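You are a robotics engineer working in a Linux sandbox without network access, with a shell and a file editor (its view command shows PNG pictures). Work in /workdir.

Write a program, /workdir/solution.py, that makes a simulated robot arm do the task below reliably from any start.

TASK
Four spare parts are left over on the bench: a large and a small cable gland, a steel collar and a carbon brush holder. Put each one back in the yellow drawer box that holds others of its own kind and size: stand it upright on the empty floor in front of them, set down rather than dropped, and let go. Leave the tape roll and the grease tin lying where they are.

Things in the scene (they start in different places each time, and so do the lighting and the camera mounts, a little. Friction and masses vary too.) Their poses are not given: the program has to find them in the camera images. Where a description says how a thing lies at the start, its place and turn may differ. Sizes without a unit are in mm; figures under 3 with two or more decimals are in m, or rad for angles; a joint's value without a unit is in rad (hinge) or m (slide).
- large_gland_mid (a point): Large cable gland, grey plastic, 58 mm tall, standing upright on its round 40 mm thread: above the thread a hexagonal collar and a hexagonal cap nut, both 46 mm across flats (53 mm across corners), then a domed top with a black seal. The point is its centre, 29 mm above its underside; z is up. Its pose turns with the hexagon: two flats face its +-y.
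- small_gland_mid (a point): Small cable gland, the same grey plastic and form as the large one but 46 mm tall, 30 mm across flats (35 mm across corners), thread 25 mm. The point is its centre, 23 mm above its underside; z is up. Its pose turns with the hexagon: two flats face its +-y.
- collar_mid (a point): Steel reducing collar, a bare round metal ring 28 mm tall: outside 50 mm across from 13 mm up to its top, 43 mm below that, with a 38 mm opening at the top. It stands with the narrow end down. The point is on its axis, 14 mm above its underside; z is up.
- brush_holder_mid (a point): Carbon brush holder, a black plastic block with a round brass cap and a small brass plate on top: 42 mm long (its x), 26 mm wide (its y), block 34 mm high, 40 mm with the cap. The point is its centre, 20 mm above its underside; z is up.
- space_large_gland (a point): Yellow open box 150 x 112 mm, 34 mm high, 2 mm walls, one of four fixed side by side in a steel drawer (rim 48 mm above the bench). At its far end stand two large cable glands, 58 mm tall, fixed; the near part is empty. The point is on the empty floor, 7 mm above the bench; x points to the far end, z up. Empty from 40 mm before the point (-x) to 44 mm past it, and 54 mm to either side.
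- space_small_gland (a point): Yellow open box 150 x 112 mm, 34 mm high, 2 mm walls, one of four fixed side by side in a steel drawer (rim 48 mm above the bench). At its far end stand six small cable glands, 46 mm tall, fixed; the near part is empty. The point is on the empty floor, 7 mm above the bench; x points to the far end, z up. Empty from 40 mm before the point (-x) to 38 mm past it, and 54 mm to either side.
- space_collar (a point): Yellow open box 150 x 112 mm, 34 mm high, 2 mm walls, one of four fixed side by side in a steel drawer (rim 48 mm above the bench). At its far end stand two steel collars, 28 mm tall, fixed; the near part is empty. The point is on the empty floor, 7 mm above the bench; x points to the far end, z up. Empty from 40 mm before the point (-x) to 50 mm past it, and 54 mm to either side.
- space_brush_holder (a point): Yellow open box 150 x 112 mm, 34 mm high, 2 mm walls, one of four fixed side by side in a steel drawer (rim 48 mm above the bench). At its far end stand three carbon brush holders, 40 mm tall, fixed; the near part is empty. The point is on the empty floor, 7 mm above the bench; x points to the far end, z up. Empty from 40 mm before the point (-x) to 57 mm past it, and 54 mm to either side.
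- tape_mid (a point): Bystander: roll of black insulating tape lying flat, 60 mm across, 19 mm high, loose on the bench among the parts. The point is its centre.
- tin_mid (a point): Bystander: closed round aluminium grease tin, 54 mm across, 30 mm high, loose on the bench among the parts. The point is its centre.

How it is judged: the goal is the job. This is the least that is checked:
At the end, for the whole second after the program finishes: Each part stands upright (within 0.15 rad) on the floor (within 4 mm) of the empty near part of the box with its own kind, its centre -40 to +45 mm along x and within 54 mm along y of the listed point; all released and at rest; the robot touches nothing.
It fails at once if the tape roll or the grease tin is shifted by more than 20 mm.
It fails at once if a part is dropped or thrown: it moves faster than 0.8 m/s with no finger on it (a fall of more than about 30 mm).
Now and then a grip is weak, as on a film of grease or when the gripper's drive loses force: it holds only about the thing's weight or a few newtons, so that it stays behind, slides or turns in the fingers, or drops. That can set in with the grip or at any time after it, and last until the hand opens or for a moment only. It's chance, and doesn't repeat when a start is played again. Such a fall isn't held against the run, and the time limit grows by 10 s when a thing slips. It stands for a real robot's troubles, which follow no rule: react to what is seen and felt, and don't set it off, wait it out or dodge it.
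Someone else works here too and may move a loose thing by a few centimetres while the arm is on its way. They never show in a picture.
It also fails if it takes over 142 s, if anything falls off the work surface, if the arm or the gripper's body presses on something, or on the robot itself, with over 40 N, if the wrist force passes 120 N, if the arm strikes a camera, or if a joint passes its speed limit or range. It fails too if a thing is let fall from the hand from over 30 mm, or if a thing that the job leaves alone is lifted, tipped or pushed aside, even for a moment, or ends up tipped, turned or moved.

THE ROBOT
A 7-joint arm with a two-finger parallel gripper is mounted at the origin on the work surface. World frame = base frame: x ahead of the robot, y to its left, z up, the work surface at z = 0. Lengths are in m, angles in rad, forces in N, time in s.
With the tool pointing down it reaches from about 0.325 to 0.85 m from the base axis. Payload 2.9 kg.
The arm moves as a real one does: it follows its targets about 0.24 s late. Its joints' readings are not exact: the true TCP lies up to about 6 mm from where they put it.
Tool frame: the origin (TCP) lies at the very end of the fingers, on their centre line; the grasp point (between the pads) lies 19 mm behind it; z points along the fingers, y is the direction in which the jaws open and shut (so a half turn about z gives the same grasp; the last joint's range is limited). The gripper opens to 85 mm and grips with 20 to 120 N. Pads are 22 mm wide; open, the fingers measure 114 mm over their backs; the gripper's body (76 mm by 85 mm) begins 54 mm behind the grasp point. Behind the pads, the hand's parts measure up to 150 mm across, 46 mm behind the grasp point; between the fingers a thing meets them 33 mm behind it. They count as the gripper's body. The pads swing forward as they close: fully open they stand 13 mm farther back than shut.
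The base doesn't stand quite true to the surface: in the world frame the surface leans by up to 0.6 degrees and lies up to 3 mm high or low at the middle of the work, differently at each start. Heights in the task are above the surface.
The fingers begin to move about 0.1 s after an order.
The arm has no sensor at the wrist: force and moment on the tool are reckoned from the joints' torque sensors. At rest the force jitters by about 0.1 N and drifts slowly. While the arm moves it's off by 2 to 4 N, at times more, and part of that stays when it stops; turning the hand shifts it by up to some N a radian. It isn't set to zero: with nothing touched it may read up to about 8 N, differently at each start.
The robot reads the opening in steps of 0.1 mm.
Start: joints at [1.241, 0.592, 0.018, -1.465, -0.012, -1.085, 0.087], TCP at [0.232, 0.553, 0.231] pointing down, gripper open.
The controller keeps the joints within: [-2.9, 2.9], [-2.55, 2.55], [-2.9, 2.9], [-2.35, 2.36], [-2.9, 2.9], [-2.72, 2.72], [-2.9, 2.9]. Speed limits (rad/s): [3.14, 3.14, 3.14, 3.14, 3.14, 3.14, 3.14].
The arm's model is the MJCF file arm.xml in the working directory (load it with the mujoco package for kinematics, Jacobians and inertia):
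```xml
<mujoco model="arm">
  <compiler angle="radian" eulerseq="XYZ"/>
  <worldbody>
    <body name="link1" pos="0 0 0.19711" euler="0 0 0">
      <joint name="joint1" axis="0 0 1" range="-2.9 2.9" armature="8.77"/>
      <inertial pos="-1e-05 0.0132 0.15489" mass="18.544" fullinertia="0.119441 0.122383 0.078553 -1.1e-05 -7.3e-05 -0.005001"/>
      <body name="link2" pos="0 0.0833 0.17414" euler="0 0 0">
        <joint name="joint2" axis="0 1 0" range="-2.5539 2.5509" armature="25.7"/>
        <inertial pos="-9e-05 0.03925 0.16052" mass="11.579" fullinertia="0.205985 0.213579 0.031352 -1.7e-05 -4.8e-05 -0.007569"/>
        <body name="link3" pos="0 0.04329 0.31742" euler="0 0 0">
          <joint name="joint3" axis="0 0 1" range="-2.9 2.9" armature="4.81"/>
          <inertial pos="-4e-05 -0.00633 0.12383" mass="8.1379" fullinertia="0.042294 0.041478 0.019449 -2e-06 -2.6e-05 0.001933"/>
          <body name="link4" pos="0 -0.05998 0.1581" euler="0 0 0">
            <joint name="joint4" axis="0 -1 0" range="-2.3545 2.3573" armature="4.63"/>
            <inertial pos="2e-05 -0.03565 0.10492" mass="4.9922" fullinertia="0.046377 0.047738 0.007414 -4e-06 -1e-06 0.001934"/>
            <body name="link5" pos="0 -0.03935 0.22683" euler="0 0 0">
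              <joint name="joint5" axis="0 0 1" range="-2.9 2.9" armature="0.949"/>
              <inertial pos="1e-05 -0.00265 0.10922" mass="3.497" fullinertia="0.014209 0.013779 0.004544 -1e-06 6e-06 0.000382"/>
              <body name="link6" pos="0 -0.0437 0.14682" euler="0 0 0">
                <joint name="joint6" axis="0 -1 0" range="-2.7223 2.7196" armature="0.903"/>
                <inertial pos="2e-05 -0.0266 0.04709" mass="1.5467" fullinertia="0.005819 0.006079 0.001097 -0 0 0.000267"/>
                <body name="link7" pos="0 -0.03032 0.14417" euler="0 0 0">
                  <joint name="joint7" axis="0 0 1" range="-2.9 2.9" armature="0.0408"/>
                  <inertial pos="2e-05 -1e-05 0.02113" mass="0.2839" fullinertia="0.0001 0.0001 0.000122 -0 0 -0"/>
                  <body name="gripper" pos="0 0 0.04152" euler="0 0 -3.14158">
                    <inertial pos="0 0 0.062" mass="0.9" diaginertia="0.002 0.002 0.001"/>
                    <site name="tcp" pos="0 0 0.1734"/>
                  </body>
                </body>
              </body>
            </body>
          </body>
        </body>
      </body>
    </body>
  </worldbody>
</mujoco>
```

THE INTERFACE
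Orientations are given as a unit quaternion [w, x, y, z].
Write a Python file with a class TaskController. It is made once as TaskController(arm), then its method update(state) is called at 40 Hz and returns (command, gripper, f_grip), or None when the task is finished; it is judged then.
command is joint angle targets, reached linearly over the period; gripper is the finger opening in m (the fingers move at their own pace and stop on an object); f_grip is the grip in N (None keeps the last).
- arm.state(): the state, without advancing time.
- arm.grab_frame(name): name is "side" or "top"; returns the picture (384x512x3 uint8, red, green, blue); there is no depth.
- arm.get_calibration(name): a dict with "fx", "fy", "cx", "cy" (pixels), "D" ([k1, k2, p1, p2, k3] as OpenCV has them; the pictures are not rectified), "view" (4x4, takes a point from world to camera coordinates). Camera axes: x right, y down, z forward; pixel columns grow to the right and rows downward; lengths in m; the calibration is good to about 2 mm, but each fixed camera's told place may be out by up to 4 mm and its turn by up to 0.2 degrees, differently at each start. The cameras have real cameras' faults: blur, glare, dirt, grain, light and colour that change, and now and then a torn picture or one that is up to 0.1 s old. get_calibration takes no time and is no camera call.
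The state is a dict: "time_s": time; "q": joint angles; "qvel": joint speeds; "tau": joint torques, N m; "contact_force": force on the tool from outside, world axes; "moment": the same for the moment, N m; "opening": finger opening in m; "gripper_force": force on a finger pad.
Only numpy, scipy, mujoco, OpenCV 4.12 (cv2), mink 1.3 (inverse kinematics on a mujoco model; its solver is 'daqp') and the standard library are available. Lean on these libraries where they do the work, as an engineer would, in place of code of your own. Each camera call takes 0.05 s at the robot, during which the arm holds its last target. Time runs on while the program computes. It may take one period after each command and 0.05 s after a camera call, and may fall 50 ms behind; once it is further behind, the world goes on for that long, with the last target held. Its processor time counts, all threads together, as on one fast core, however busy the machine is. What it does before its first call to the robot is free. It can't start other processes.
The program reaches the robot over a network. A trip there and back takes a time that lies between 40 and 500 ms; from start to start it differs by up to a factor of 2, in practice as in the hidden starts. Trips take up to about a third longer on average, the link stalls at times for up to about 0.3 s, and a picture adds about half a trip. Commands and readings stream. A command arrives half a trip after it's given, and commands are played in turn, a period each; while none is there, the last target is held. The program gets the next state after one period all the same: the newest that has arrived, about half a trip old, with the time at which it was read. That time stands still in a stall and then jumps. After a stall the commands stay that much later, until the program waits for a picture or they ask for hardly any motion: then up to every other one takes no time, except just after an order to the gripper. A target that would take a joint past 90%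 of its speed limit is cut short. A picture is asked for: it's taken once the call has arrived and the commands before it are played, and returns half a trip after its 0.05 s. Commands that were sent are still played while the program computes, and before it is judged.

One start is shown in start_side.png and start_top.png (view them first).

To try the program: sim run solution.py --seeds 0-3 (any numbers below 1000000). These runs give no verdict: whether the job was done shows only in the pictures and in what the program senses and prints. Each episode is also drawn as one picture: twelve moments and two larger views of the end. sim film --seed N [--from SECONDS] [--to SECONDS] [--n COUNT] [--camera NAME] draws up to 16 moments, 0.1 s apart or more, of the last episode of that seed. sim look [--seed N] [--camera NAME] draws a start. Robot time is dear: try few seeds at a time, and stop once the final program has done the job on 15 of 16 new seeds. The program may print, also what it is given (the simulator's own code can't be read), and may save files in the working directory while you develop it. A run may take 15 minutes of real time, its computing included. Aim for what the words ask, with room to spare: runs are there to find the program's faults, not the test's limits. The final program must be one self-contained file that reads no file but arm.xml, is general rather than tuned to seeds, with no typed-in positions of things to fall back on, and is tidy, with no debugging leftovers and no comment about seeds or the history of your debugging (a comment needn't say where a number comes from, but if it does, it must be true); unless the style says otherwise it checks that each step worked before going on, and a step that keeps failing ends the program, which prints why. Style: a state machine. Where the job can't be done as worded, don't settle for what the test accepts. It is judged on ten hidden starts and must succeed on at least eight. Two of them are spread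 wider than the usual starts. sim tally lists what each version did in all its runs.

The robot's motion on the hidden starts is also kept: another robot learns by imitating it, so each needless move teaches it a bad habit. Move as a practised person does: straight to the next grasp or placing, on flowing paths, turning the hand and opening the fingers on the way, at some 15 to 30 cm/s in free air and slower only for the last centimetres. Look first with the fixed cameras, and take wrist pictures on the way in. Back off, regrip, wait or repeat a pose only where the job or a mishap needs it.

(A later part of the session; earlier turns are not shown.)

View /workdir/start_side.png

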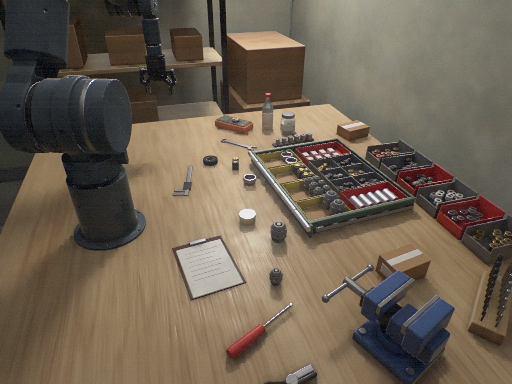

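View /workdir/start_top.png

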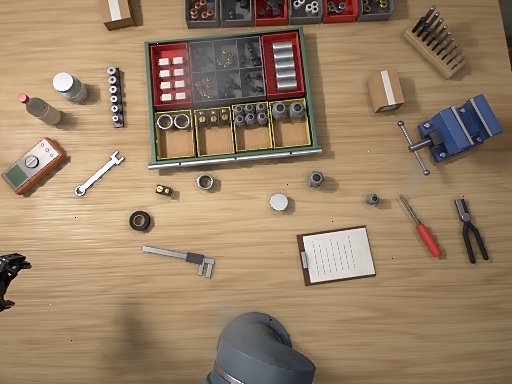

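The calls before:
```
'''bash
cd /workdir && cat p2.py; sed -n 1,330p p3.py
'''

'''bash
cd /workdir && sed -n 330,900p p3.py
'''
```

```text

# ------------------------------------------------------------------ the arm

PERIOD = 0.025
FULL_OPENING = 0.085
GRIP_FORCE = 35.0
CRUISE, ACCELERATION = 0.28, 0.6
JOINT_SPEED = 2.0
TURN_RATES = (1.4, 0.7)     # of yaw and tilt; tilting takes fast turns of the wrist joints


def tool_attitude(yaw, tilt):
    """Fingers down, leaning by tilt about the level axis along which the jaws move."""
    return turn_z(yaw) @ turn_y(tilt) @ np.diag([1.0, -1.0, -1.0])


class Kinematics:
    LINK_RADII = (0.12, 0.11, 0.095, 0.085, 0.075, 0.065, 0.055)
    HOUSINGS = ((4, 0.09, (-0.09, 0.15)), (6, 0.065, (-0.07, 0.11)))    # link, radius, ends on its axis

    def __init__(self):
        self.model = mujoco.MjModel.from_xml_path("arm.xml")
        self.data = mujoco.MjData(self.model)
        self.configuration = mink.Configuration(self.model)
        self.reach = mink.FrameTask("tcp", "site", position_cost=1.0, orientation_cost=0.4)
        self.posture = mink.PostureTask(self.model, cost=[0, 0, 0.01, 0, 0.002, 0, 0])
        self.posture.set_target(np.zeros(7))
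        self.limits = [mink.ConfigurationLimit(self.model, min_distance_from_limits=0.05)]

    def solve(self, position, attitude):
        self.reach.set_target(mink.SE3.from_rotation_and_translation(mink.SO3.from_matrix(attitude), position))
        for _ in range(2):
            velocity = mink.solve_ik(self.configuration, [self.reach, self.posture], PERIOD, "daqp",
                                     damping=4e-4, limits=self.limits)
            self.configuration.integrate_inplace(velocity, PERIOD)
        return self.configuration.q.copy()

    def forward(self, q):
        self.data.qpos[:] = q
        mujoco.mj_kinematics(self.model, self.data)
        return self.data.site_xpos[0].copy(), self.data.site_xmat[0].reshape(3, 3).copy()

    def bodies(self, state):
        """Convex bodies that cover the arm and the hand."""
        position, attitude = self.forward(state["q"])
        ball = box_points(*[(-1, 0, 1)] * 3)
        ball = ball / np.maximum(np.linalg.norm(ball, axis=1, keepdims=True), 1)
        joints = self.data.xpos[1:]
        links = [np.vstack([a + radius * ball, b + radius * ball])
                 for a, b, radius in zip(joints, joints[1:], self.LINK_RADII)]
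        for link, radius, ends in self.HOUSINGS:
            frame = self.data.xmat[link].reshape(3, 3)
            drum = np.vstack([ring(radius, end, 8) for end in ends])[:, [0, 2, 1]]
            links.append(drum @ frame.T + self.data.xpos[link])
        half = state["opening"] / 2
        hand = [box_points((-0.043, 0.043), (-0.048, 0.048), (-0.175, -0.07)),
                box_points((-0.023, 0.023), (-half - 0.038, half + 0.038), (-0.10, -0.05))]
        for side in (-1, 1):
            hand.append(np.vstack([box_points((-0.015, 0.015), (side * (half - 0.004), side * (half + reach)), (z,))
                                   for reach, z in ((0.015, 0.0), (0.038, -0.06))]))
        return links + [points @ attitude.T + position for points in hand]


def rounded(corners, radius):
    """Points about 1 mm apart along a polyline whose corners are rounded."""
    corners = [c for i, c in enumerate(corners) if i == 0 or np.linalg.norm(c - corners[i - 1]) > 1e-4]
    points = [corners[0]]
    t = np.linspace(0, 1, 30)[:, None]
    for i in range(1, len(corners) - 1):
        ends = []
        for j in (i - 1, i + 1):
            leg = corners[j] - corners[i]
            share = 0.9 if j in (0, len(corners) - 1) else 0.5
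            ends.append(corners[i] + leg * min(share, radius / np.linalg.norm(leg)))
        points.extend((1 - t) ** 2 * ends[0] + 2 * t * (1 - t) * corners[i] + t ** 2 * ends[1])
    points = np.array(points + [corners[-1]])
    along = np.r_[0, np.cumsum(np.linalg.norm(np.diff(points, axis=0), axis=1))]
    even = np.linspace(0, along[-1], max(int(along[-1] / 0.001), 20))
    return np.column_stack([np.interp(even, along, column) for column in points.T])


def trajectory(start, vias, goal, speed=CRUISE, radius=0.05, first=0.0, last=0.0, slow=(0.0, CRUISE)):
    """Poses (x, y, z, yaw, tilt), one per period, from start past the via points to goal.

    The hand turns while it is high or moves level. first and last are the speeds at the ends, and
    slow = (length, speed) limits the speed on the last stretch.
    """
    points = rounded([np.asarray(p[:3], float) for p in (start, *vias, goal)], radius)
    steps = np.diff(points, axis=0)
    step = max(np.linalg.norm(steps, axis=1).mean(), 1e-6)
    high = points[1:, 2] > points[:, 2].max() - 0.02
    progress = np.r_[0, np.cumsum(np.hypot(steps[:, 0], steps[:, 1]) + 0.2 * step * high + 1e-9)]
    progress /= progress[-1]
    angles = start[3:] + np.outer(progress ** 2 * (3 - 2 * progress), goal[3:] - start[3:])
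    bend = np.linalg.norm(np.gradient(np.gradient(points, axis=0), axis=0), axis=1) / step ** 2
    twist = np.linalg.norm(np.gradient(angles, axis=0) / TURN_RATES, axis=1) / step
    limit = np.minimum.reduce([np.full(len(points), speed), np.sqrt(1.5 * ACCELERATION / (bend + 1e-6)),
                               1 / (twist + 1e-6)])
    stretch = np.arange(len(points))[::-1] * step < slow[0]
    limit[stretch] = np.minimum(limit[stretch], slow[1])
    limit[0], limit[-1] = first, last
    for run in (limit, limit[::-1]):
        for i in range(1, len(run)):
            run[i] = min(run[i], np.sqrt(run[i - 1] ** 2 + 2 * ACCELERATION * step))
    times = np.r_[0, np.cumsum(2 * step / (limit[1:] + limit[:-1]))]
    ticks = np.linspace(0, times[-1], max(round(times[-1] / PERIOD), 1) + 1)[1:]
    return np.column_stack([np.interp(ticks, times, column) for column in np.c_[points, angles].T])


# ------------------------------------------------------------------ planning

ROOMY = 0.019       # clearance of the fingers beyond which more is no better
LEAST_ROOM = 0.002
LEAN = np.pi / 4    # of the hand before and after it turns a fallen part


@dataclass
class Move:
    """One grasp and one placing; poses are (x, y, z, yaw, tilt) as the cameras see them."""
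    pick: np.ndarray
    width: float
    opening: float
    room: float     # least clearance of the open fingers, from the part and from all else
    value: float    # room, less penalties
    put: np.ndarray = None
    result: Thing = None

    def rank(self):
        return self.room > LEAST_ROOM, self.value


# The outline of a finger: distance behind its tip, half width, thickness.
FINGER = np.array([(0.0, 0.011, 0.014), (0.02, 0.011, 0.016), (0.038, 0.014, 0.022), (0.052, 0.020, 0.032)])
BODY_BEHIND, BODY_HALVES = 0.073, (0.038, 0.043)


def hand_points(pose, opening):
    """Points on the outside of the fingers and of the hand."""
    half, (x, y) = opening / 2, BODY_HALVES
    fingers = [box_points((-side, 0, side), np.outer((-1, 1), (half, half + back)).ravel(), (-behind,))
               for behind, side, back in FINGER]
    body = box_points((-x, x), (-y, 0, y), (-BODY_BEHIND, -0.12))
    return np.vstack(fingers + [body]) @ tool_attitude(*pose[3:]).T + pose[:3]


def hand_clearance(pose, opening, tops):
    """The least distance of an upright hand from columns that reach up to the given points."""
    x, y, height = ((tops - pose[:3]) @ turn_z(pose[3])).T
    side, back = (np.interp(height, FINGER[:, 0], FINGER[:, i]) for i in (1, 2))
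    fingers = np.max([np.abs(x) - side, np.abs(y) - opening / 2 - back, -height], axis=0)
    body = np.max([np.abs(x) - BODY_HALVES[0], np.abs(y) - BODY_HALVES[1], BODY_BEHIND - height], axis=0)
    return np.minimum(fingers, body).min(initial=np.inf)


class Scene:
    """What is known of the bench, and the moves that are possible in it."""

    def __init__(self, drawer, things, top, side):
        self.drawer, self.camera = drawer, top.camera
        self.things = {thing.kind: thing for thing in things}
        self.failed = []    # grasp poses that came to nothing
        self.fixed = [thing for kind, y in drawer.box_y.items() for thing in drawer.stock(kind, y)]
        known = [enlarged(drawer.hull(), 1.04)] + [enlarged(thing.hull(), 1.3) for thing in things]
        self.clutter_mask, self.clutter = find_clutter(top, side, known)

    def others(self, kind):
        return [thing for thing in self.things.values() if thing.kind is not kind]

    def obstacles(self, kind):
        """Rows of (x, y, radius, top) for all things but one part."""
        rows = []
        for thing in self.others(kind) + self.fixed:
            hull = thing.hull()
            rows.append([*thing.centre[:2], gap(hull.T, thing.centre).max(), hull[:, 2].max()])
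        return np.array(rows)

    def clearance(self, points, obstacles, box_y):
        level = gap(points.T[:, :, None], obstacles.T) - obstacles[:, 2]
        return min(np.maximum(level, points[:, 2:] - obstacles[:, 3]).min(),
                   self.drawer.clearance(points, box_y).min())

    def litter(self, points):
        """The share of the low points that lie over tools and other unmodelled things."""
        return sample(self.clutter_mask, self.camera, points[points[:, 2] < 0.06]).mean()

    def best_grasp(self, thing, poses):
        """Of the (pose, penalty) pairs, the one and the opening that leave the fingers most room."""
        hull, obstacles, box_y = thing.hull(), self.obstacles(thing.kind), self.drawer.box_at(thing.centre)
        clutter, moves = self.clutter[gap(self.clutter.T, thing.centre) < 0.12], []
        for pose, penalty in poses:
            penalty += 0.02 * sum(gap(pose, old) < 0.012 and abs(wrap(pose[3] - old[3], np.pi)) < 0.3
                                  for old in self.failed)
            width = np.ptp(hull @ tool_attitude(*pose[3:])[:, 1])
            if thing.kind in (SMALL, LARGE) and not thing.lying:    # the turn of a hexagon is only roughly seen
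                width = 2 * gap(hull.T, thing.centre).max()
            for spare in (0.048, 0.036, 0.028, 0.020, 0.012):
                opening = min(width + spare, FULL_OPENING)
                points = hand_points(pose, opening)
                around = self.clearance(points, obstacles, box_y)
                # Clutter may be a phantom of the two views, so it never rules a grasp out.
                unsure = np.inf if pose[4] else hand_clearance(pose, opening, clutter)
                room = min((opening - width) / 2, around, max(unsure, 2 * LEAST_ROOM))
                value = min(room, ROOMY) + 3 * min(unsure - 2 * LEAST_ROOM, 0) - penalty - 0.03 * self.litter(points)
                moves.append(Move(pose, width, opening, room, value))
                if min(around, unsure) > spare / 2 and value > room - penalty - 0.001:
                    break
        return max(moves, key=Move.rank)

    def from_above(self, thing):
        if thing.lying or thing.kind is HOLDER:
            turns = [(thing.yaw, 0.0), (thing.yaw + np.pi / 2, 0.007)]
        elif thing.kind.period:
            turns = [(thing.yaw + i * np.pi / 6, 0.004 * (i % 2)) for i in range(6)]
        else:
            turns = [(self.drawer.yaw + i * np.pi / 12, 0.0) for i in range(12)]
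        z = max(self.drawer.floor_at(thing.centre) + 0.009, thing.hull()[:, 2].max() - 0.040)

        def grasp(turns, shifts, rises):
            poses = []
            for (yaw, penalty), shift, rise in itertools.product(turns, shifts, rises):
                turn = wrap(yaw - self.drawer.yaw, np.pi)
                point = thing.centre + shift * turn_z(yaw)[:, 0]
                poses.append((np.r_[point[:2], z + rise, self.drawer.yaw + turn, 0],
                              penalty + 0.002 * abs(turn) + 0.4 * (abs(shift) + rise)))
            return self.best_grasp(thing, poses)

        move = grasp(turns, (0,), (0,))
        if move.room < 0.005:   # hemmed in: any turn, with the pads off the part's middle or higher up
            if len(turns) < 6:
                turns += [(self.drawer.yaw + i * np.pi / 8, 0.008) for i in range(8)]
            shifts = (0, -0.005, 0.005) + ((-0.010, 0.010, -0.014, 0.014) if thing.lying else ())
            rises = (0,) if thing.lying else (0, 0.005 if thing.kind is COLLAR else 0.010)
            move = max(move, grasp(turns, shifts, rises), key=Move.rank)
        return move

    def aslant(self, thing):
        """A grasp from which a quarter turn about the jaws stands a lying part up, or lays an inverted one down."""
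        heading = thing.yaw
        if not thing.lying:
            sideways = np.arctan2(thing.centre[1], thing.centre[0]) + np.pi / 2
            step = np.pi / 12 if not thing.kind.period else min(thing.kind.period, np.pi)
            heading += step * round((sideways - heading) / step)
        yaw = wrap(heading, np.pi)
        tilt = LEAN if np.cos(yaw - heading) > 0 else -LEAN
        along = tool_attitude(yaw, tilt)[:, 2]
        depth = min((min(thing.centre[2], thing.kind.height / 2) - 0.015) / np.cos(LEAN), 0.010)
        move = self.best_grasp(thing, [(np.r_[thing.centre + depth * along, yaw, tilt], 0.0)])
        wrist = thing.centre - 0.36 * along
        return move if 0.40 < np.hypot(*wrist[:2]) < 0.76 and wrist[0] < 0.66 and abs(wrist[1]) < 0.55 else None

    @staticmethod
    def ending(move, thing, spot, yaw, tilt):
        """The move completed so that it leaves the thing at spot, with the hand at yaw and tilt."""
        turn = tool_attitude(yaw, tilt) @ tool_attitude(*move.pick[3:]).T
        attitude = turn @ thing.attitude
        axis = attitude[:, 2] if abs(attitude[2, 2]) < 0.5 else attitude[:, 0]
        heading = np.arctan2(axis[1], axis[0])
        lean = None if attitude[2, 2] > 0.5 else turn_z(-heading) @ attitude
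        result = Thing(thing.kind, np.array(spot), heading, lean).resting_on(spot[2])
        put = np.r_[result.centre + turn @ (move.pick[:3] - thing.centre), yaw, tilt]
        return replace(move, put=put, result=result)

    def onto_bench(self, move, thing, tilt):
        """The move completed at a near, free place on the bench, the part's axis across the arm."""
        obstacles, options = self.obstacles(thing.kind), []
        axis = thing.yaw - move.pick[3]
        for x, y in itertools.product(np.arange(0.39, 0.55, 0.03), np.arange(-0.27, 0.28, 0.03)):
            across = np.arctan2(y, x) + np.pi / 2 - (0 if tilt else axis)
            yaw = min((a for a in across + np.pi * np.arange(-3, 4) if abs(a) < 2.0),
                      key=lambda a: abs(a - move.pick[3]))
            option = self.ending(move, thing, (x, y, 0.0), yaw, tilt)
            points = np.vstack([hand_points(option.put, FULL_OPENING), ring(0.04, 0.005, 8) + [x, y, 0]])
            room = self.clearance(points, obstacles, None)
            value = min(room, 0.035) - 0.1 * self.litter(points) - 0.03 * gap((x, y), thing.centre)
            if room > 0.008:
                options.append((value, option))
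        return max(options, key=lambda option: option[0], default=(0, None))[1]

    def plan(self, kind):
        """The next move for a part: into its box if it stands, else toward standing it up."""
        thing = self.things[kind]
        if thing.lean is None:
            return self.ending(self.from_above(thing), thing, self.drawer.spot(kind), self.drawer.yaw, 0.0)
        move = self.aslant(thing) if self.drawer.distance(thing.centre) > 0 else None
        if move and move.value > 0.008:
            return self.onto_bench(move, thing, -move.pick[4])
        return self.onto_bench(self.from_above(thing), thing, 0.0)

    def way_out(self, thing):
        """The level shift that frees a thing from under the drawer's handle."""
        x, y, _ = self.drawer.local(thing.hull()).T
        under = x.max() - Drawer.NEAR + 0.002
        if under > 0 and x.mean() < Drawer.NEAR + 0.01 and np.abs(y).min() < Drawer.HALF_WIDTH:
            return -(under + 0.006) * turn_z(self.drawer.yaw)[:2, 0]
        return np.zeros(2)

    def highest_between(self, kind, start, goal):
        obstacles = self.obstacles(kind)
        line = np.linspace(start[:2], goal[:2], 25)
        passed = gap(line.T[:, :, None], obstacles.T).min(0) < obstacles[:, 2] + 0.035
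        return obstacles[passed, 3].max(initial=DRAWER_RIM)

    def in_front_of(self, thing, camera):
        """The known bodies that may hide some of a thing from a camera."""
        distance = np.linalg.norm(thing.centre - camera.position)
        bodies = [other.hull() for other in self.others(thing.kind)
                  if np.linalg.norm(other.centre - camera.position) < distance]
        foot = np.r_[thing.centre[:2], 0]
        sight = foot + np.outer((0.3, 0.6, 1.0), camera.position - foot) * DRAWER_RIM / camera.position[2]
        box_y = self.drawer.box_at(foot)
        if box_y is not None:
            length, width = BOX_INSIDE
            nearer = box_y + width * np.sign(self.drawer.local(camera.position)[1] - box_y)
            walls = (box_points((-length, length), (nearer,), (BOX_FLOOR, BOX_RIM)),
                     box_points((-length,), (box_y - width, box_y + width), (BOX_FLOOR, BOX_RIM)),
                     box_points((Drawer.NEAR, FRAME_INSIDE[0]), (box_y - 0.1, box_y + 0.1), (0, DRAWER_RIM)))
            bodies += [self.drawer.place(wall) for wall in walls]
        elif self.drawer.distance(sight).min() < 0:
            bodies.append(self.drawer.hull())
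        return bodies

    def find_strayed(self, top, side, kind, near, reach):
        """A part in any resting attitude, within reach pixels of a point; scored on both pictures."""
        others, options = [other.hull() for other in self.others(kind)], []
        top.halo = side.halo = 3.5
        for lean in [None] + fallen(kind):
            top.hide([enlarged(hull, 1.3) for hull in others])
            rough = top.search(Thing(kind, np.array(near, float), lean=lean).resting_on(0.0), reach)
            if rough.score < 0.25 or not within_reach(rough.centre):
                continue
            rough = rough.resting_on(self.drawer.floor_at(rough.centre))
            for picture in (top, side):
                picture.hide(others + self.in_front_of(rough, picture.camera))
            found = top.polish(top.search(rough, 3))
            for option in (found, top.polish(replace(found, yaw=found.yaw + np.pi))):
                share = 0.5 * min(side.shows(option) / 0.6, 1)
                options.append(replace(option, score=(1 - share) * option.score + share * side.slide(option, 2).score))
        top.halo = side.halo = Picture.halo
        return best_of(options) if options else None


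class HandEye:
    """Kalman estimate of the level offset between where the cameras see a point and where the arm has it."""

    def __init__(self):
        self.offset = np.array([0.0, 0.0045])     # the mean measured in this cell
        self.spread = np.eye(2) * 0.0035 ** 2

    def for_arm(self, pose):
        return pose - np.r_[self.offset, 0, 0, 0]

    def learn(self, picked, grasp, release, seen):
        """From a part seen at picked, gripped at pose grasp, let go at pose release and then seen again.

        The jaws centre a part, but along the pads it keeps the error with which it was gripped.
        """
        kept = np.outer(turn_z(release[3])[:2, 0], turn_z(grasp[3])[:2, 0])
        effect = np.eye(2) - kept
        surprise = seen[:2] - release[:2] - kept @ (picked[:2] - grasp[:2]) - effect @ self.offset
        if np.linalg.norm(surprise) < 0.018:
            gain = self.spread @ effect.T @ np.linalg.inv(effect @ self.spread @ effect.T + np.eye(2) * 0.0025 ** 2)
            self.offset = self.offset + gain @ surprise
            self.spread = self.spread - gain @ effect @ self.spread + np.eye(2) * 0.001 ** 2


# ------------------------------------------------------------------ the task

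LOOK_HEIGHT = 0.092     # of the fingertips, for the last look at a part
TRAVEL_HEIGHT = 0.120   # of the fingertips of the empty hand
CARRY_CLEARANCE = 0.024
SET_DOWN_SPEED = 0.028
SEEN, SURE = 0.45, 0.58     # agreement of a thing with a picture
TOUCH, BUMP = 5.0, 15.0     # rise of the upward force on the tool
MAX_GRASPS, MAX_LOOKS = 7, 4


class TaskController:
    """A state machine. Each state is a generator that yields once per period and returns the next state.

    survey -> approach -> confirm -> descend -> grip -> carry -> set_down -> release -> approach or verify,
    with recover and search for a part that was missed, lost or is not where it should be.
    """

    def __init__(self, arm):
        self.arm = arm
        self.kinematics = Kinematics()
        self.cameras = {name: Camera(arm.get_calibration(name)) for name in ("top", "side")}
        self.bench, self.hand_eye = np.eye(4), HandEye()
        self.state = self.pose = self.scene = None
        self.command, self.pending = None, deque()     # joint targets: the last one, and those to come
        self.backdrops = {}
        self.opening = FULL_OPENING
        self.lift_forces = deque(maxlen=12)
        self.portraits = {}         # by kind and camera
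        self.waiting = list(PARTS)
        self.unchecked = {}         # placed part: what its hand-eye measurement needs, if it gives one
        self.grasps = dict.fromkeys(PARTS, 0)
        self.kind = self.move = self.gripped_at = self.held = self.lost_near = self.just_found = None
        self.slipped = False
        self.machine = self.run()

    def update(self, state):
        self.state = state
        self.lift_forces.append(state["contact_force"][2])
        if self.pose is None:
            self.command = state["q"]
            self.kinematics.configuration.update(self.command)
            position, attitude = self.kinematics.forward(self.command)
            self.pose = np.r_[position, np.arctan2(attitude[1, 0], attitude[0, 0]), 0.0]
        if not self.pending:
            if next(self.machine, True):
                return None
            joints = self.kinematics.solve((self.bench @ np.r_[self.pose[:3], 1])[:3], tool_attitude(*self.pose[3:]))
            periods = 1 + int(np.abs(joints - self.command).max() / (JOINT_SPEED * PERIOD))
            self.pending.extend(np.linspace(self.command, joints, periods + 1)[1:])
        self.command = self.pending.popleft()
        force = 2 * GRIP_FORCE if self.slipped and self.opening == 0 else GRIP_FORCE
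        return self.command, self.opening, force

    def run(self):
        state = self.survey
        while state:
            state = yield from state()

    @staticmethod
    def fail(reason):
        print(f"Stopped: {reason}.")

    # ---- senses

    def on_bench(self, position):
        return (position - self.bench[:3, 3]) @ self.bench[:3, :3]

    def tcp(self):
        return self.on_bench(self.kinematics.forward(self.state["q"])[0])

    def arrived(self, within):
        return np.linalg.norm(self.tcp() - self.pose[:3]) < within
```

```text

    def pressing(self, force):
        return self.lift_forces[-1] - np.median(self.lift_forces) > force

    def emptied(self):
        """Whether the held part is gone; notes on the way if the grip gives."""
        opening = self.state["opening"]
        self.slipped |= abs(opening - self.held) > 0.002 or self.state["gripper_force"] < 0.7 * GRIP_FORCE
        return opening < 0.72 * self.held

    def look(self, name):
        frame = self.arm.grab_frame(name)
        before, self.state = self.state, self.arm.state()
        swept = [np.vstack(pair) for pair in zip(self.kinematics.bodies(before), self.kinematics.bodies(self.state))]
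        return Picture(self.cameras[name], frame, swept, self.backdrops.get(name))

    def remember(self, thing, *pictures):
        """Take a thing's pose as known, and keep how it looks in the pictures that show it."""
        self.scene.things[thing.kind], self.portraits[thing.kind] = thing, {}
        for picture in pictures:
            picture.hide(self.scene.in_front_of(thing, picture.camera))
            if picture.shows(thing) > 0.4:
                self.portraits[thing.kind][picture.camera] = picture.portrait(thing)

    def track(self, picture, kind):
        """Look for a loose thing at its place and, if it was moved, near it; False if it is not seen."""
        thing, scene = self.scene.things[kind], self.scene
        in_front = scene.in_front_of(thing, picture.camera)
        picture.hide(in_front)
        here = picture.slide(thing, 3, self.portraits[kind].get(picture.camera))
        if here.score > SURE and gap(here.centre, thing.centre) < 0.006:
            return True
        if picture.shows(thing) < 0.4 or thing.lean is not None or scene.drawer.distance(thing.centre) < 0:
            return False
        picture.hide(in_front + [other.hull() for other in scene.others(kind)])
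        moved = picture.polish(picture.search(thing, 24))
        if gap(moved.centre, thing.centre) < 0.008:
            return moved.score > SEEN
        if moved.score < max(SURE, picture.slide(thing, 0).score + 0.1) or gap(moved.centre, thing.centre) > 0.09:
            return False
        if self.grasps.get(kind, 0) > 1 and picture.search(toppled(moved), 6).score > moved.score:
            return False
        self.remember(moved, picture)
        return True

    def check_placed(self, picture, besides=None):
        """Tick off the placed parts that a picture shows upright in their boxes."""
        for kind, handling in list(self.unchecked.items()):
            thing = self.scene.things[kind]
            picture.hide(self.scene.in_front_of(thing, picture.camera))
            if kind is besides or picture.shows(thing) < 0.6:
                continue
            seen = picture.slide(thing, 5)
            benefit = 0.08 if handling else 0.02    # of the doubt, for a part that was held firmly
            if (seen.score > SURE and self.scene.drawer.is_home(seen)
                    and seen.score + benefit > picture.search(toppled(thing), 6).score):
                self.remember(seen)
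                del self.unchecked[kind]
                # Against the box's walls, the side camera locates only the dark holder well enough.
                if handling and (kind is HOLDER or picture.camera is self.cameras["top"]):
                    self.hand_eye.learn(*handling, seen.centre)

    # ---- motion

    def follow(self, poses, stop=lambda: False):
        """Returns True if stop cut the motion short."""
        for self.pose in poses:
            yield
            if stop():
                return True
        return False

    def halt(self):
        """Take back the part of a descent that the lagging arm has yet to make."""
        self.pose = np.r_[self.pose[:2], max(self.pose[2], self.tcp()[2] - 0.001), self.pose[3:]]

    def wait(self, done, seconds):
        for _ in range(round(seconds / PERIOD)):
            if done():
                break
            yield
        return done()

    def travel(self, goal, opening, last=0.0):
        """Take the empty hand up, across and down to goal, setting its opening once it is clear."""
        start = self.pose
        across = gap(start, goal) > 0.03
        height = max(TRAVEL_HEIGHT, goal[2], start[2]) if across else goal[2]
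        vias = [np.r_[start[:2], height]] if start[2] < LOOK_HEIGHT - 0.01 else []
        if across and (vias or gap(start, goal) > 0.12):
            vias.append(np.r_[goal[:2], min(height, max(TRAVEL_HEIGHT + 0.02, goal[2]))])
        for self.pose in trajectory(start, vias, goal, last=last):
            if min(self.tcp()[2] + 0.02, self.pose[2]) > BOX_RIM + 0.03:
                self.opening = opening
            yield

    def above_pick(self):
        pose = self.hand_eye.for_arm(self.move.pick)
        return np.r_[pose[:2], LOOK_HEIGHT, pose[3:]]

    # ---- states

    def survey(self):
        for _ in range(MAX_LOOKS):
            top, side = self.look("top"), self.look("side")
            drawer = Drawer(top)
            lead = drawer.read_contents(top)
            things = find_things(top, side, drawer)
            if drawer.score > 0.5 and lead > 0.12 and things and min(t.score for t in things) > SEEN - 0.05:
                break
            yield
        else:
            return self.fail("the drawer and the six loose things were not recognised")
        pairs = [(thing, side.slide(thing, 5)) for thing in things]
        self.bench = reconcile(top.camera, side.camera, [pair for pair in pairs if pair[1].score > 0.55])
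        self.pose[:3] = self.on_bench(self.pose[:3])
        drawer.align(top, 0.002, 0.012, np.arange(-0.02, 0.021, 0.01))
        things = [top.slide(thing, 4) for thing in things]
        self.scene = Scene(drawer, things, top, side)
        for name, picture in (("top", top), ("side", side)):
            self.backdrops[name] = picture.backdrop = picture.without(things, drawer)
        for thing in things:
            self.remember(thing, top, side)
        return self.approach

    def approach(self):
        """Go to the nearest waiting part that has enough room around it, or else to the one with most.

        The brush holder goes first: it is the most forgiving, and once placed it shows the hand-eye error.
        """
        enough = 0.005 + 2.5 * np.sqrt(self.hand_eye.spread[1, 1])
        moves = {}
        for kind in sorted(self.waiting, key=lambda k: (k is not HOLDER, gap(self.scene.things[k].centre, self.pose))):
            move = self.scene.plan(kind)
            if move:
                moves[kind] = move
                if move.room >= enough:
                    break
        self.kind = max(moves, key=lambda kind: moves[kind].room, default=self.waiting[0])
        self.move = moves.get(self.kind)
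        if not self.move or self.move.room < LEAST_ROOM:
            return self.fail(f"there is no room to grip the {self.kind.name}")
        self.grasps[self.kind] += 1
        if self.grasps[self.kind] > MAX_GRASPS:
            return self.fail(f"the {self.kind.name} is not in its box after {MAX_GRASPS} tries")
        yield from self.travel(self.above_pick(), self.move.opening, last=0.08)
        return self.confirm

    def confirm(self):
        """A last look from above the part, since it or its neighbours may have been moved."""
        known, part = dict(self.scene.things), self.scene.things[self.kind]
        side = self.look("side")
        self.check_placed(side)
        seen = self.track(side, self.kind) or self.just_found is self.kind
        # The side camera misjudges the distance of a moved part that it sees only in part.
        if not seen or (self.scene.things[self.kind] is not part and side.shows(self.scene.things[self.kind]) < 0.85):
            seen = self.track(self.look("top"), self.kind) or seen
        self.just_found = None
        if not seen:
            self.lost_near = part.centre
            return self.search
        near = [kind for kind, thing in known.items()
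                if gap(thing.centre, part.centre) < 0.16 and self.scene.drawer.distance(thing.centre) > 0]
        for kind in near:
            if kind is not self.kind:
                self.track(side, kind)
        if any(self.scene.things[kind] is not known[kind] for kind in near):
            self.move = self.scene.plan(self.kind)
            if not self.move or self.move.room < 0.006:
                return self.approach
            self.opening = self.move.opening
            if gap(self.pose, self.above_pick()) > 0.012 or abs(self.pose[3] - self.move.pick[3]) > 0.1:
                yield from self.travel(self.above_pick(), self.move.opening)
        return self.descend

    def descend(self):
        if not (yield from self.wait(lambda: abs(self.state["opening"] - self.opening) < 0.02, 2.0)):
            return self.fail("the fingers did not reach their opening")
        goal = self.hand_eye.for_arm(self.move.pick)
        sure = self.move.room > 0.007 and self.scene.things[self.kind].lean is None
        slow = (0.015, 0.06) if sure else (0.065, 0.025)
        via = np.r_[goal[:2], self.pose[2] - 0.012]
        path = trajectory(self.pose, [via], np.r_[goal[:3], self.pose[3:]], 0.16, 0.012, first=0.05, slow=slow)
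        path[:, 3:] += np.outer(np.minimum(np.arange(1, len(path) + 1) / 8, 1), goal[3:] - self.pose[3:])
        bumped = yield from self.follow(path, lambda: self.pressing(BUMP))
        if not bumped:
            yield from self.wait(lambda: self.arrived(0.018) or self.pressing(BUMP), 1.5)
        if self.pressing(BUMP):
            self.scene.failed.append(self.move.pick)
            return self.recover
        return self.grip

    def grip(self):
        self.opening, self.slipped = 0.0, False
        width, openings = self.move.width, deque(maxlen=8)

        def shut():
            openings.append((self.state["time_s"], self.state["opening"]))
            (then, before), (now, opening) = openings[0], openings[-1]
            stalled = now - then > 0.12 and before - opening < 0.0005 and opening < self.move.opening - 0.003
            return stalled or self.state["gripper_force"] > 0.8 * GRIP_FORCE

        if self.unchecked:
            yield
            self.check_placed(self.look("top"))
        yield from self.wait(shut, 2.0)
        self.held, self.gripped_at = self.state["opening"], self.pose
        part = self.scene.things[self.kind]
        askew = part.kind is HOLDER and abs(wrap(part.yaw - self.pose[3], np.pi / 2)) > 0.1
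        least = 0.020 if askew or part.lean is not None else width - 0.010      # the jaws may turn those
        if not least < self.held < width + 0.006:
            self.scene.failed.append(self.move.pick)
            self.opening = self.move.opening
            yield from self.wait(lambda: self.state["opening"] > self.opening - 0.003, 1.5)
            return self.recover
        return self.carry

    def carry(self):
        way_out = self.scene.way_out(self.scene.things[self.kind])
        if way_out.any():
            yield from self.follow(trajectory(self.pose, [], self.pose + [*way_out, 0.002, 0, 0], 0.05))
        start, put = self.pose, self.hand_eye.for_arm(self.move.put)
        in_hand = max(start[2] - self.scene.drawer.floor_at(start[:3]), 0.035 * abs(start[4]) / LEAN)
        height = in_hand + self.scene.highest_between(self.kind, start, put) + CARRY_CLEARANCE
        # The floor's height is less sure after a long way or a turn of the part.
        doubt = 0.005 + 0.01 * gap(start, put) + 0.01 * abs(put[4])
        path = trajectory(start, [np.r_[start[:2], height], np.r_[put[:2], height]], put + [0, 0, doubt, 0, 0],
                          radius=0.035, last=SET_DOWN_SPEED, slow=(0.035, 0.08))
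        if (yield from self.follow(path, lambda: self.emptied() or (self.slipped and gap(self.pose, put) < 0.001))):
            self.halt()
        return self.recover if self.emptied() else self.set_down

    def set_down(self):
        """Lower the part until it is felt to stand. In a weak grip it may hang lower, and yields unfelt."""
        put, firm = self.hand_eye.for_arm(self.move.put), not self.slipped

        def stop():
            return self.pressing(TOUCH if self.tcp()[2] < put[2] + 0.008 else BUMP) or self.emptied()

        path = trajectory(self.pose, [], put - [0, 0, 0.002, 0, 0], SET_DOWN_SPEED, first=SET_DOWN_SPEED)
        yield from self.follow(path, lambda: stop() or (firm and self.slipped))
        if firm and self.slipped and not stop():
            self.halt()
            return self.set_down
        yield from self.wait(lambda: stop() or self.arrived(0.002), 1.0)
        if not stop() and not self.slipped:
            yield from self.follow(trajectory(self.pose, [], put - [0, 0, 0.012, 0, 0], 0.008),
                                   lambda: stop() or self.slipped)
        self.halt()
        if self.emptied():
            return self.recover
        self.slipped |= abs(self.tcp()[2] - put[2]) > 0.008     # then the outcome is in doubt
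        return self.release

    def release(self):
        kind, held, picked = self.kind, self.state["opening"], self.scene.things[self.kind].centre
        self.remember(self.move.result)
        home = self.scene.drawer.is_home(self.move.result)
        self.opening = min(held + (0.010 if home and held > 0.04 else 0.016), FULL_OPENING)
        yield
        if home:
            self.waiting.remove(kind)
            self.unchecked[kind] = None if self.slipped else (picked, self.gripped_at, self.pose)
            if self.waiting:
                top = self.look("top")
                self.check_placed(top, besides=kind)
                for other in self.waiting + [TAPE, TIN]:
                    self.track(top, other)
        if not (yield from self.wait(lambda: self.state["opening"] > held + 0.004, 2.0)):
            return self.fail("the fingers did not open")
        if not home:
            self.lost_near = self.move.result.centre
            return self.search
        return self.approach if self.waiting else self.verify

    def recover(self):
        """Stop going down at once. A part that never got far is looked for where it stood."""
        here, part = self.tcp(), self.scene.things[self.kind]
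        self.lost_near = np.r_[here[:2] + self.hand_eye.offset, 0]
        stayed = self.opening == 0 and gap(self.lost_near, part.centre) < 0.015 and here[2] < 0.085
        self.halt()
        if not stayed:
            self.pose = self.pose + [0, 0, 0.01, 0, 0]
        yield
        return self.approach if stayed else self.search

    def search(self):
        """Swing the arm out of the top camera's way and find the part again, however it lies."""
        kind, scene = self.kind, self.scene
        bearing = np.arctan2(self.lost_near[1], self.lost_near[0])
        for attempt in range(MAX_LOOKS):
            aside = min(bearing + 0.5, 1.15) if attempt == 0 else max(1.0, min(bearing + 0.5, 1.15))
            yaw = np.clip(self.pose[3], aside - 1.5, aside + 1.5)
            yield from self.travel(np.array([0.46 * np.cos(aside), 0.46 * np.sin(aside), 0.14, yaw, 0]), 0.06)
            yield from self.wait(lambda: self.arrived(0.02), 1.5)
            top, side = self.look("top"), self.look("side")
            for other in scene.others(kind):
                if scene.drawer.distance(other.centre) > 0:
                    self.track(top, other.kind)
            found = scene.find_strayed(top, side, kind, self.lost_near, 45 if attempt == 0 else 110)
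            if found and found.score > (SURE if attempt == 0 else SEEN):
                break
        else:
            return self.fail(f"the {kind.name} was not found again")
        self.remember(found, top, side)
        self.unchecked.pop(kind, None)
        self.waiting = [other for other in self.waiting if other is not kind]
        if not scene.drawer.is_home(found):
            self.waiting.append(kind)
            self.just_found = kind
        self.check_placed(top)
        return self.approach if self.waiting else self.verify

    def verify(self):
        """Rise clear of the drawer and see that every part stands in its box."""
        if self.pose[2] < TRAVEL_HEIGHT:
            yield from self.travel(np.r_[self.pose[:2], TRAVEL_HEIGHT + 0.01, self.pose[3:]], self.opening)
            yield from self.wait(lambda: self.arrived(0.02), 1.5)
        for name in ("side", "top"):
            if self.unchecked:
                self.check_placed(self.look(name))
        if self.unchecked:
            self.kind = next(iter(self.unchecked))
            self.lost_near = self.scene.things[self.kind].centre
            return self.search
        print("Done: all four parts stand in their boxes.")
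        return None
```

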